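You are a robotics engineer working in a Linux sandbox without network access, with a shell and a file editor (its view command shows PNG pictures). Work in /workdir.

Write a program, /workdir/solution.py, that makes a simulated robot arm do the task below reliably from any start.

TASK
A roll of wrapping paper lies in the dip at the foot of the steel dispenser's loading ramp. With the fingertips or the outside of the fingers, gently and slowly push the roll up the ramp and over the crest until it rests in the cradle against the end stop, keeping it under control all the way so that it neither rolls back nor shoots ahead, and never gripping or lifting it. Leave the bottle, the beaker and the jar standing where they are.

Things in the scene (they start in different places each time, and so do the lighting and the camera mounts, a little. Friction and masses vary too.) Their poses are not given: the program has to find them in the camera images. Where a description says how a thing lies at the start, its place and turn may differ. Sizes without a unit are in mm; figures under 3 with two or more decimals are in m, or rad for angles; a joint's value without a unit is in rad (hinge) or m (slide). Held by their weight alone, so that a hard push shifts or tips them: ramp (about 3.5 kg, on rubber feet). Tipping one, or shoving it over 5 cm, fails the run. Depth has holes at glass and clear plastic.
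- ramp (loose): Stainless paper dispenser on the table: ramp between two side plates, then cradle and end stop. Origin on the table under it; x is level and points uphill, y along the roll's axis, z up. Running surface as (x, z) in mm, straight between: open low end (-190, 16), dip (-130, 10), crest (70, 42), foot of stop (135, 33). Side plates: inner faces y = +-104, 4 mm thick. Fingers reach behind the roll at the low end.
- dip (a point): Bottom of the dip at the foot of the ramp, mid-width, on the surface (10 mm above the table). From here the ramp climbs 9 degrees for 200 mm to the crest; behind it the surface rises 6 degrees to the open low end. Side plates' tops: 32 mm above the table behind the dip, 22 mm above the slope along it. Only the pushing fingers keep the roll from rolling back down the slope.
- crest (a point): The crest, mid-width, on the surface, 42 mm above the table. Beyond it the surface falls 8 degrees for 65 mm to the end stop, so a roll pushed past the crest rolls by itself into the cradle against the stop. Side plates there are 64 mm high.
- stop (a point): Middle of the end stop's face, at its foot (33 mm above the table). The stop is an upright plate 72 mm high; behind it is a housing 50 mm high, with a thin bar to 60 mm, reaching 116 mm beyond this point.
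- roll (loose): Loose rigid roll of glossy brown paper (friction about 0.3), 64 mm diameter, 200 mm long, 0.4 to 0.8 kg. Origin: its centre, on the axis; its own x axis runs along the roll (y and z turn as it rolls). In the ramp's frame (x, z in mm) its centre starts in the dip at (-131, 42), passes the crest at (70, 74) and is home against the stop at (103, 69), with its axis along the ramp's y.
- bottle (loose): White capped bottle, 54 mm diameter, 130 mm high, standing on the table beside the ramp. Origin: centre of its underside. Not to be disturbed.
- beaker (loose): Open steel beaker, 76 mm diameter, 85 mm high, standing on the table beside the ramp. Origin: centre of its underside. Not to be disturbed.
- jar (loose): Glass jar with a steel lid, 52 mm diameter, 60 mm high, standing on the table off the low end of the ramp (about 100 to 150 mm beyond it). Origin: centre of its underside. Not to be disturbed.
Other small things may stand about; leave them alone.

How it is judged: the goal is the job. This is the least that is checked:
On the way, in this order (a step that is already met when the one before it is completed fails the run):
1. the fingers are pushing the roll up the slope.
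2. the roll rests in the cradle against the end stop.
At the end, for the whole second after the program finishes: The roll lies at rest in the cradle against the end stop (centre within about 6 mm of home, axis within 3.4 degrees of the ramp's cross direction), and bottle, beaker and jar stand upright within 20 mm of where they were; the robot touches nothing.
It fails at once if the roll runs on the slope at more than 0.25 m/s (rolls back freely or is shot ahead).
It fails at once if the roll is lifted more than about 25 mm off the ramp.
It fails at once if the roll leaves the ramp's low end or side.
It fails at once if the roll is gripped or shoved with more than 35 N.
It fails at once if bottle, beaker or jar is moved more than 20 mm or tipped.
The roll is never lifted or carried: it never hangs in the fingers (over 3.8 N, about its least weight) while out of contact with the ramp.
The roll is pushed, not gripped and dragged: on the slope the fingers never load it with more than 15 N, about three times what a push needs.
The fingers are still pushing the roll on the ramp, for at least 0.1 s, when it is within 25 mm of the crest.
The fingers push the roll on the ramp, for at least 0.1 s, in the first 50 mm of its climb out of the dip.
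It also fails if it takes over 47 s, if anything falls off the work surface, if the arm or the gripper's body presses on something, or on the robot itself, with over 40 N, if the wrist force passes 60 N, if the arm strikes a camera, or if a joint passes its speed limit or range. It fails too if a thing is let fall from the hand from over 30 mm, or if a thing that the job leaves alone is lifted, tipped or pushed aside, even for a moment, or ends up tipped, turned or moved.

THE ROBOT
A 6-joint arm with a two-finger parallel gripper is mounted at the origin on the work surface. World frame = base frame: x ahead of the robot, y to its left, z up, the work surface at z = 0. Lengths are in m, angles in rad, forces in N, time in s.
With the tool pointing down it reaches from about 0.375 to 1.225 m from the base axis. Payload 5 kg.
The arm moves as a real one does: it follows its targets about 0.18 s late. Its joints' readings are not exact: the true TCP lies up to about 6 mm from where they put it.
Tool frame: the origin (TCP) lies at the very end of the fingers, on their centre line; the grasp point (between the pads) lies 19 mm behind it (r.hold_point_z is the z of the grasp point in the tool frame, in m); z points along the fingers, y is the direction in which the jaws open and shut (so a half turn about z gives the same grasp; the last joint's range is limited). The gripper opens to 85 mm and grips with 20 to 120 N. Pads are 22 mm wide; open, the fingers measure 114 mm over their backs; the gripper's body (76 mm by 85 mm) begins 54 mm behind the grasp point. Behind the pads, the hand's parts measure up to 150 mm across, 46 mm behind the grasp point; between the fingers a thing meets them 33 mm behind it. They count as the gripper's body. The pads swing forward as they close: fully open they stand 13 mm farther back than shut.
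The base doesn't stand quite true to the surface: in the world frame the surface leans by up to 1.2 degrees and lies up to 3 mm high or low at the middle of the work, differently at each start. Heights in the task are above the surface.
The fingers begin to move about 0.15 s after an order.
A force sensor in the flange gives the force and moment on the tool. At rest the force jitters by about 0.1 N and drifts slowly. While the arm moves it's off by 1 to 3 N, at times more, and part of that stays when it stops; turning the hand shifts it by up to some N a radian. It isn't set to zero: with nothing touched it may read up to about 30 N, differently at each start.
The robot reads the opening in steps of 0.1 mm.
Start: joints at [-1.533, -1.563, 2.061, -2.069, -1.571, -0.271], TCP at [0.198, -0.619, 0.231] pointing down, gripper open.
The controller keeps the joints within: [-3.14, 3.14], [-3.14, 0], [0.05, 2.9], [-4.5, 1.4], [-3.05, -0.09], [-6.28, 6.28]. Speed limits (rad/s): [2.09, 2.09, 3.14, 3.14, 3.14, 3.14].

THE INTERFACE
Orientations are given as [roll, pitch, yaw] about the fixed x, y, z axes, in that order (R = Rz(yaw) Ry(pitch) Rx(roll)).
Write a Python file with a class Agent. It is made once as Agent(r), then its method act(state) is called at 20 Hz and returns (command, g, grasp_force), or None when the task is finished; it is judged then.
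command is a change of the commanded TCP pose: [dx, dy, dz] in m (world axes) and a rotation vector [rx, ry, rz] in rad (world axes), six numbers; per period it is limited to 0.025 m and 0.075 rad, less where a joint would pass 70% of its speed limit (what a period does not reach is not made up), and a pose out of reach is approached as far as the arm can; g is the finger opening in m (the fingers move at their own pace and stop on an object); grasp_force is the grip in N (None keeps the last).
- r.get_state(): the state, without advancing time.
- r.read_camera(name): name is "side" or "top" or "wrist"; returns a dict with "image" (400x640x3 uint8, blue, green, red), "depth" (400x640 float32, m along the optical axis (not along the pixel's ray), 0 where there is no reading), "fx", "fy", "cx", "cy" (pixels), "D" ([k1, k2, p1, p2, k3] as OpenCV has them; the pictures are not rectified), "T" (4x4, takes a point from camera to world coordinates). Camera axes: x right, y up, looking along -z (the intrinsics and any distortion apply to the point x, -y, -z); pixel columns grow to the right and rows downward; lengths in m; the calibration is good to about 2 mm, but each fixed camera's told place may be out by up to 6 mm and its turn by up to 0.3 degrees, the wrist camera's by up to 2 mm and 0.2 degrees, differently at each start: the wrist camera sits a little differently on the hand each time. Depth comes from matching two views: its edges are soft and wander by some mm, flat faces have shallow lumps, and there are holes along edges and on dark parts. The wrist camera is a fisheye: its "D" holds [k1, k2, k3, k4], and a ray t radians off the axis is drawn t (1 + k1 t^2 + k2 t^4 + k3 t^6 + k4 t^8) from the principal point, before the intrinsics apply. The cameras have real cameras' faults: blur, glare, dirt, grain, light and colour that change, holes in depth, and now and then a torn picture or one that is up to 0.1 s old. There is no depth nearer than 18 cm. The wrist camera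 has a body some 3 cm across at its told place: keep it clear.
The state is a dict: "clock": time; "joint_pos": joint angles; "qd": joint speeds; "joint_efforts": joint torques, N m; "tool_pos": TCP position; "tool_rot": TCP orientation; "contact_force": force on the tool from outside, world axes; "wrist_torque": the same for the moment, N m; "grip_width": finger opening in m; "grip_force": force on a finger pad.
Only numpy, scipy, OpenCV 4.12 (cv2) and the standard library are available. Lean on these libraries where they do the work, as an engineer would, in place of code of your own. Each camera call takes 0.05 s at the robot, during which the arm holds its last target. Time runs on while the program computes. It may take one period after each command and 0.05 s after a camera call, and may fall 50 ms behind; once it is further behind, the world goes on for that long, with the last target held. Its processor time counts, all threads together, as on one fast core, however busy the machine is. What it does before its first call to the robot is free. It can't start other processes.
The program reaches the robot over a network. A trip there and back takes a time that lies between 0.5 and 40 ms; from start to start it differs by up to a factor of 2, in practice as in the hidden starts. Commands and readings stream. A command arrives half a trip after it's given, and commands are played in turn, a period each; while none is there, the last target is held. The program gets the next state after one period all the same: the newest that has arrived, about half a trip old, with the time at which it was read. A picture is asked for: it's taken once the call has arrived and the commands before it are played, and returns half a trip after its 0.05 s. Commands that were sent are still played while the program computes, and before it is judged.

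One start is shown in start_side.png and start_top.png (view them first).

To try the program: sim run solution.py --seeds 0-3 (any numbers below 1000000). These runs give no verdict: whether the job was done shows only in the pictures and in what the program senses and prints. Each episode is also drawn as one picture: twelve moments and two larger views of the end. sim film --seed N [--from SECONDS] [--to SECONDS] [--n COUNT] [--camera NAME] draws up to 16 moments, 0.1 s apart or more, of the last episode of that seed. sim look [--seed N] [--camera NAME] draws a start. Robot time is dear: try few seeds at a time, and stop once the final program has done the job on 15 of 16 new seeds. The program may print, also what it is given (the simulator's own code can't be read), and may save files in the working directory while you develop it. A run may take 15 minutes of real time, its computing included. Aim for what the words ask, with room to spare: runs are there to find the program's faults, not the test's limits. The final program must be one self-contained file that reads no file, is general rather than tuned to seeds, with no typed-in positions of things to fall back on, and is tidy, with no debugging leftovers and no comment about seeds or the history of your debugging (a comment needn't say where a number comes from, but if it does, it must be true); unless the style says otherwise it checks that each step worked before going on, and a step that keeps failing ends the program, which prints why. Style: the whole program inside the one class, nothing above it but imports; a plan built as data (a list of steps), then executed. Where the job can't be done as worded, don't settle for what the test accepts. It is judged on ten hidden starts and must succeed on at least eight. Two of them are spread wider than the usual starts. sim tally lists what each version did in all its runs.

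View /workdir/start_side.png

View /workdir/start_top.png

```bash
cd /workdir; ls -la; sim --help; sim run --help; sim look --help; sim film --help; nproc; python3 -c "import numpy,scipy,cv2;print(numpy.__version__,scipy.__version__,cv2.__version__)"; python3 -c "import matplotlib"
```

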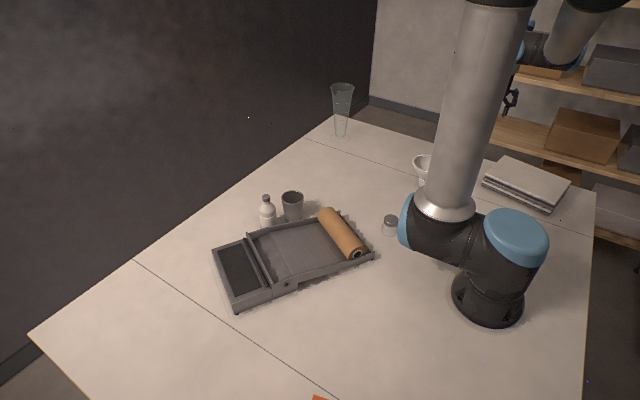

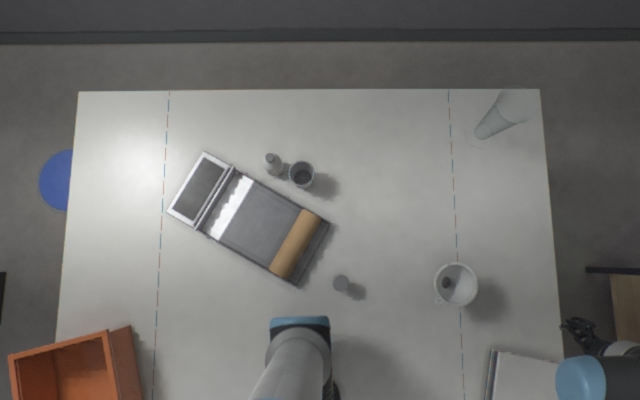

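```text
total 568
drwxr-xr-x  3 agent agent   4096 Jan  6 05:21 .
drwxr-xr-x 23 root  root    4096 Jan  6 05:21 ..
drwxr-xr-x  2 agent agent   4096 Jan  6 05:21 pics
-rw-r--r--  1 agent agent 302685 Jan  1  1970 start_side.png
-rw-r--r--  1 agent agent 264247 Jan  1  1970 start_top.png
usage: sim [-h] {run,look,film,tally} ...

positional arguments:
  {run,look,film,tally}

options:
  -h, --help            show this help message and exit
usage: sim run [-h] [--seeds SEEDS] [--film] program

positional arguments:
  program

options:
  -h, --help     show this help message and exit
  --seeds SEEDS
  --film
usage: sim look [-h] [--seed SEED] [--camera CAMERA]

options:
  -h, --help       show this help message and exit
  --seed SEED
  --camera CAMERA
usage: sim film [-h] [--seed SEED] [--from START] [--to STOP] [--n N]
                [--camera CAMERA]

options:
  -h, --help       show this help message and exit
  --seed SEED
  --from START
  --to STOP
  --n N
  --camera CAMERA
4
2.3.5 1.16.1 4.12.0
Traceback (most recent call last):
  File "<string>", line 1, in <module>
    import matplotlib
ModuleNotFoundError: No module named 'matplotlib'
```

```bash
cd /workdir; for s in 1 2 3 4 5 6; do sim look --seed $s --camera top; done; sim look --seed 1 --camera wrist; sim look --seed 1; ls pics
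```

```text
picture: /workdir/pics/look_1.png
picture: /workdir/pics/look_2.png
picture: /workdir/pics/look_3.png
picture: /workdir/pics/look_4.png
picture: /workdir/pics/look_5.png
picture: /workdir/pics/look_6.png
picture: /workdir/pics/look_7.png
picture: /workdir/pics/look_8.png
look_1.png
look_2.png
look_3.png
look_4.png
look_5.png
look_6.png
look_7.png
look_8.png
```

```bash
cd /workdir; python3 -c "
import cv2,numpy as np
im=[cv2.imread(f'pics/look_{i}.png') for i in range(1,9)]
print([i.shape for i in im])
im=[cv2.resize(i,(640,400)) for i in im]
cv2.imwrite('m.png',np.vstack([np.hstack(im[i:i+2]) for i in range(0,8,2)]))"
```

View /workdir/m.png

```text
[(400, 640, 3), (400, 640, 3), (400, 640, 3), (400, 640, 3), (400, 640, 3), (400, 640, 3), (400, 640, 3), (400, 640, 3)]
```

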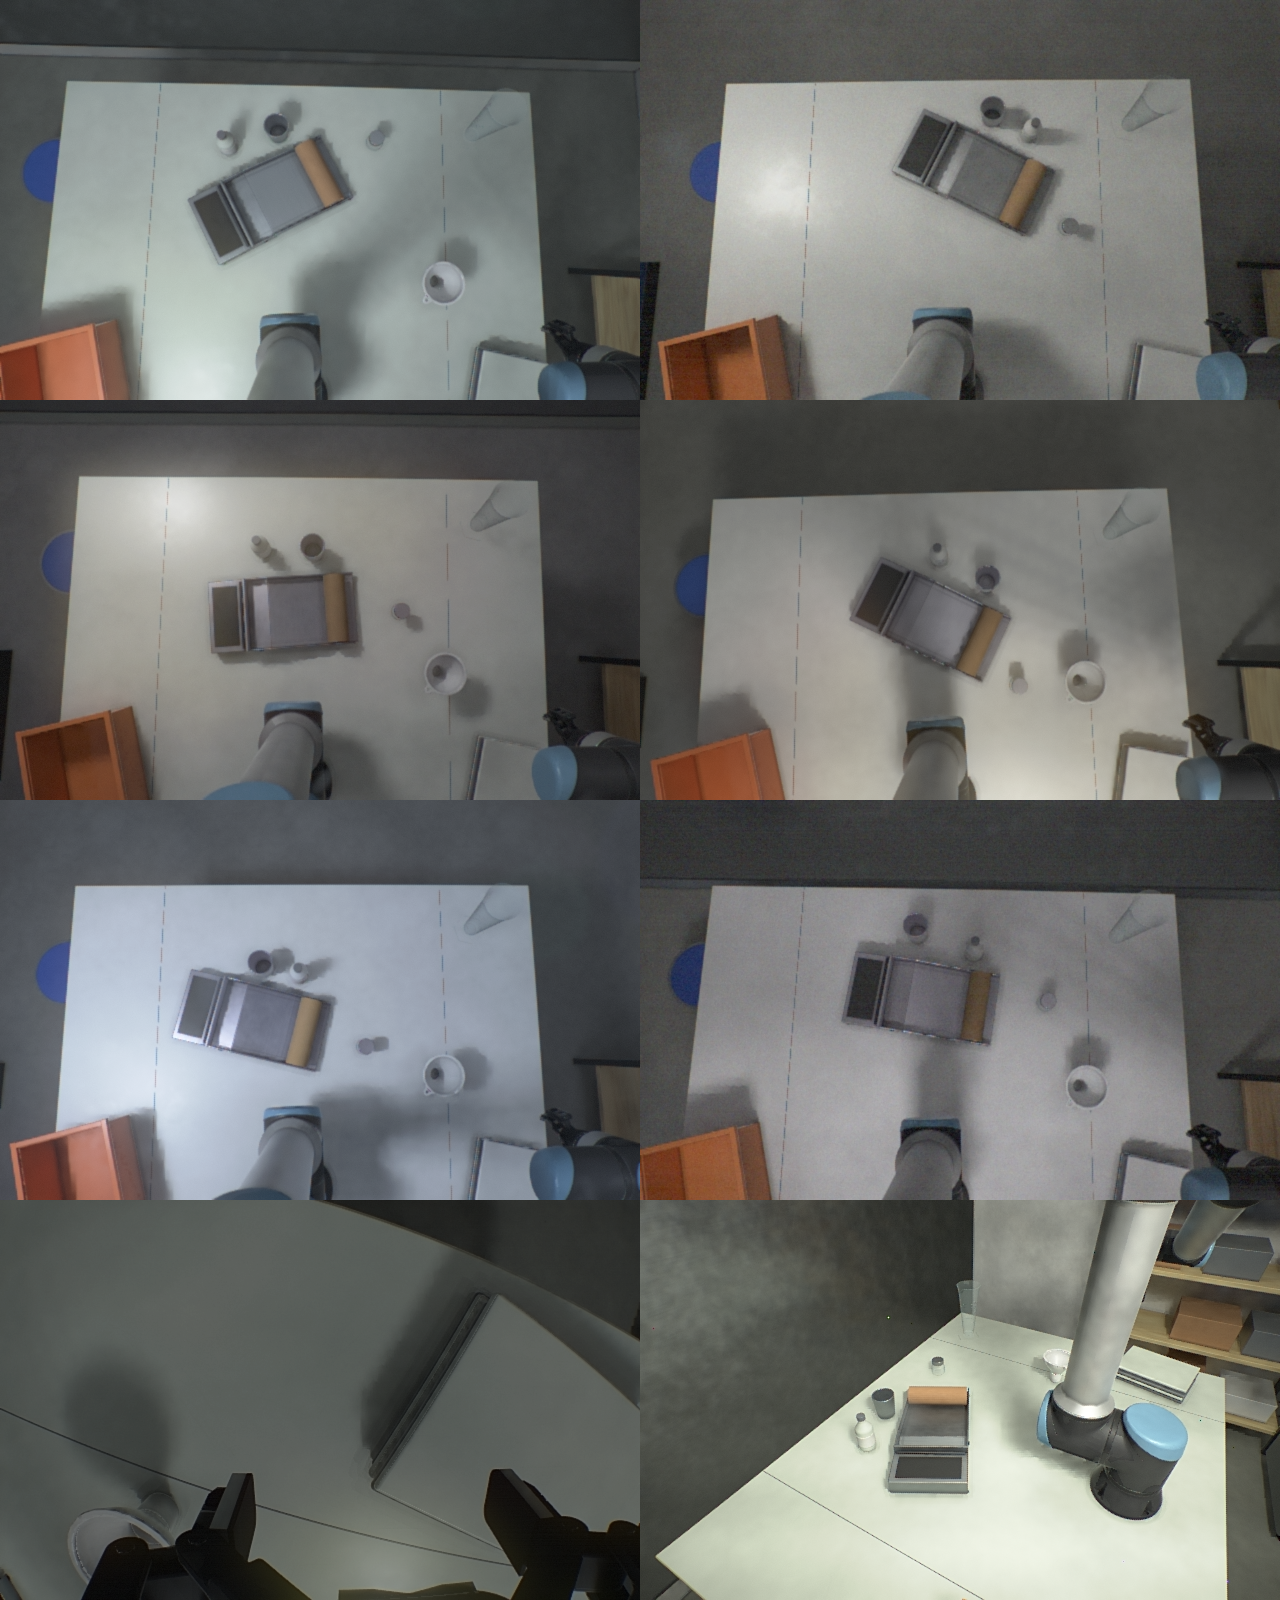

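```bash
cd /workdir; mkdir -p data; cat > cap.py <<'E'
import numpy as np, pickle, time
class Agent:
    def __init__(s,r):
        s.r=r
        d={n:r.read_camera(n) for n in ('top','side','wrist')}
        d['state']=r.get_state()
        print(d['state'], r.hold_point_z, [a for a in dir(r) if not a.startswith('_')])
        for n in ('top','side','wrist'):
            print(n,{k:v for k,v in d[n].items() if k not in('image','depth')})
        pickle.dump(d,open('data/c_%d.pkl'%int(time.time()*1000),'wb'))
    def act(s,st): return None
E
sim run cap.py --seeds 1-2; ls data
```

```text
seed 1: ran (1.52 s)
  peaks (forces smoothed over 0.04 s; joint_speed as a share of its limit): {'wrist_N': 0.03, 'joint_speed': 0.0}
  printed:
    {'clock': 0.2167, 'joint_pos': array([-1.53296298, -1.56329085,  2.06118306, -2.0687516 , -1.57085445,
           -0.27101587]), 'qd': array([ 0.00029569,  0.00047547,  0.00021847, -0.00034566, -0.00039763,
            0.00049514]), 'joint_efforts': array([ 7.35778896e-01, -4.20488695e+01, -4.14541402e+01, -4.11746425e+00,
            6.25691700e-02,  1.82408169e-03]), 'tool_pos': array([ 0.19754781, -0.61926567,  0.23134514]), 'tool_rot': array([ 3.14151977e+00, -4.51907781e-05, -1.26194712e+00]), 'contact_force': array([ 0.88342803, -6.41642359, -2.60287842]), 'wrist_torque': array([ 0.00871638, -0.00180176,  0.00705229]), 'grip_force': 0.0, 'grip_width': 0.085386} -0.0187 ['IKError', 'get_state', 'hold_point_z', 'read_camera']
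    top {'fx': 391.46, 'fy': 391.02, 'cx': 321.97, 'cy': 201.88, 'D': array([-0.05175,  0.06278,  0.00049,  0.00097, -0.02126]), 'T': array([[ 0.01467285,  0.99264581, -0.1201624 ,  0.42378964],
           [-0.99952834,  0.01780364,  0.02502266, -0.03589088],
           [ 0.02697797,  0.11973857,  0.99243885,  1.18686178],
           [ 0.        ,  0.        ,  0.        ,  1.        ]])}
    side {'fx': 360.09444444444443, 'fy': 359.6388888888889, 'cx': 323.3777777777778, 'cy': 199.73888888888888, 'D': array([-0.0562 ,  0.06441,  0.0006 ,  0.00081, -0.02084]), 'T': array([[-0.87212258,  0.32286979, -0.36763747,  0.10583122],
           [-0.48910329, -0.55466443,  0.67314585,  0.74935848],
           [ 0.01342303,  0.76687839,  0.64165205,  0.83363308],
           [ 0.        ,  0.        ,  0.        ,  1.        ]])}
    wrist {'fx': 419.3, 'fy': 419.0, 'cx': 319.5, 'cy': 199.5, 'D': array([-0.012,  0.   ,  0.   ,  0.   ]), 'T': array([[-9.52709184e-01,  2.91060428e-01,  8.73443662e-02,
             2.39591019e-01],
           [-3.03882745e-01, -9.11843871e-01, -2.76036289e-01,
            -6.83392967e-01],
           [-6.98815465e-04, -2.89524754e-01,  9.57170272e-01,
             3.73615278e-01],
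           [ 0.00000000e+00,  0.00000000e+00,  0.00000000e+00,
             1.00000000e+00]])}
seed 2: ran (1.53 s)
  peaks (forces smoothed over 0.04 s; joint_speed as a share of its limit): {'wrist_N': 0.03, 'joint_speed': 0.0}
  printed:
    {'clock': 0.225, 'joint_pos': array([-1.53306462, -1.56328008,  2.0612794 , -2.06881289, -1.57077313,
           -0.2709876 ]), 'qd': array([-3.33057930e-04, -2.53597765e-04, -7.32838295e-05, -1.65727309e-05,
            8.55136617e-05,  1.84727016e-04]), 'joint_efforts': array([-6.13449857e-01, -4.09856273e+01, -4.17682967e+01, -4.15348420e+00,
           -8.83690259e-03,  1.43521759e-02]), 'tool_pos': array([ 0.19750708, -0.61924899,  0.23128586]), 'tool_rot': array([-3.14157492e+00, -2.28239892e-05, -1.26207702e+00]), 'contact_force': array([-0.4693328 , -2.2696444 , -9.55117451]), 'wrist_torque': array([ 0.04083658, -0.1538186 ,  0.02395876]), 'grip_force': 0.0, 'grip_width': 0.085386} -0.0187 ['IKError', 'get_state', 'hold_point_z', 'read_camera']
    top {'fx': 391.46, 'fy': 391.02, 'cx': 321.97, 'cy': 201.88, 'D': array([-0.05175,  0.06278,  0.00049,  0.00097, -0.02126]), 'T': array([[ 0.00246561,  0.99101009, -0.13376443,  0.39779224],
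           [-0.99900491, -0.00351582, -0.04446147, -0.08229455],
           [-0.04453206,  0.13374095,  0.99001528,  1.18439815],
           [ 0.        ,  0.        ,  0.        ,  1.        ]])}
    side {'fx': 360.09444444444443, 'fy': 359.6388888888889, 'cx': 323.3777777777778, 'cy': 199.73888888888888, 'D': array([-0.0562 ,  0.06441,  0.0006 ,  0.00081, -0.02084]), 'T': array([[-0.85117909,  0.33652653, -0.4027953 ,  0.07412407],
           [-0.52486627, -0.54120789,  0.65696988,  0.74771044],
           [ 0.0030918 ,  0.77061269,  0.63729626,  0.84403577],
           [ 0.        ,  0.        ,  0.        ,  1.        ]])}
    wrist {'fx': 419.3, 'fy': 419.0, 'cx': 319.5, 'cy': 199.5, 'D': array([-0.012,  0.   ,  0.   ,  0.   ]), 'T': array([[-9.52709197e-01,  2.91060381e-01,  8.73443801e-02,
             2.39591816e-01],
           [-3.03882704e-01, -9.11843861e-01, -2.76036367e-01,
            -6.83392973e-01],
           [-6.98813559e-04, -2.89524832e-01,  9.57170248e-01,
             3.73614704e-01],
           [ 0.00000000e+00,  0.00000000e+00,  0.00000000e+00,
             1.00000000e+00]])}
2 run
c_1799212935836.pkl
c_1799212935987.pkl
```

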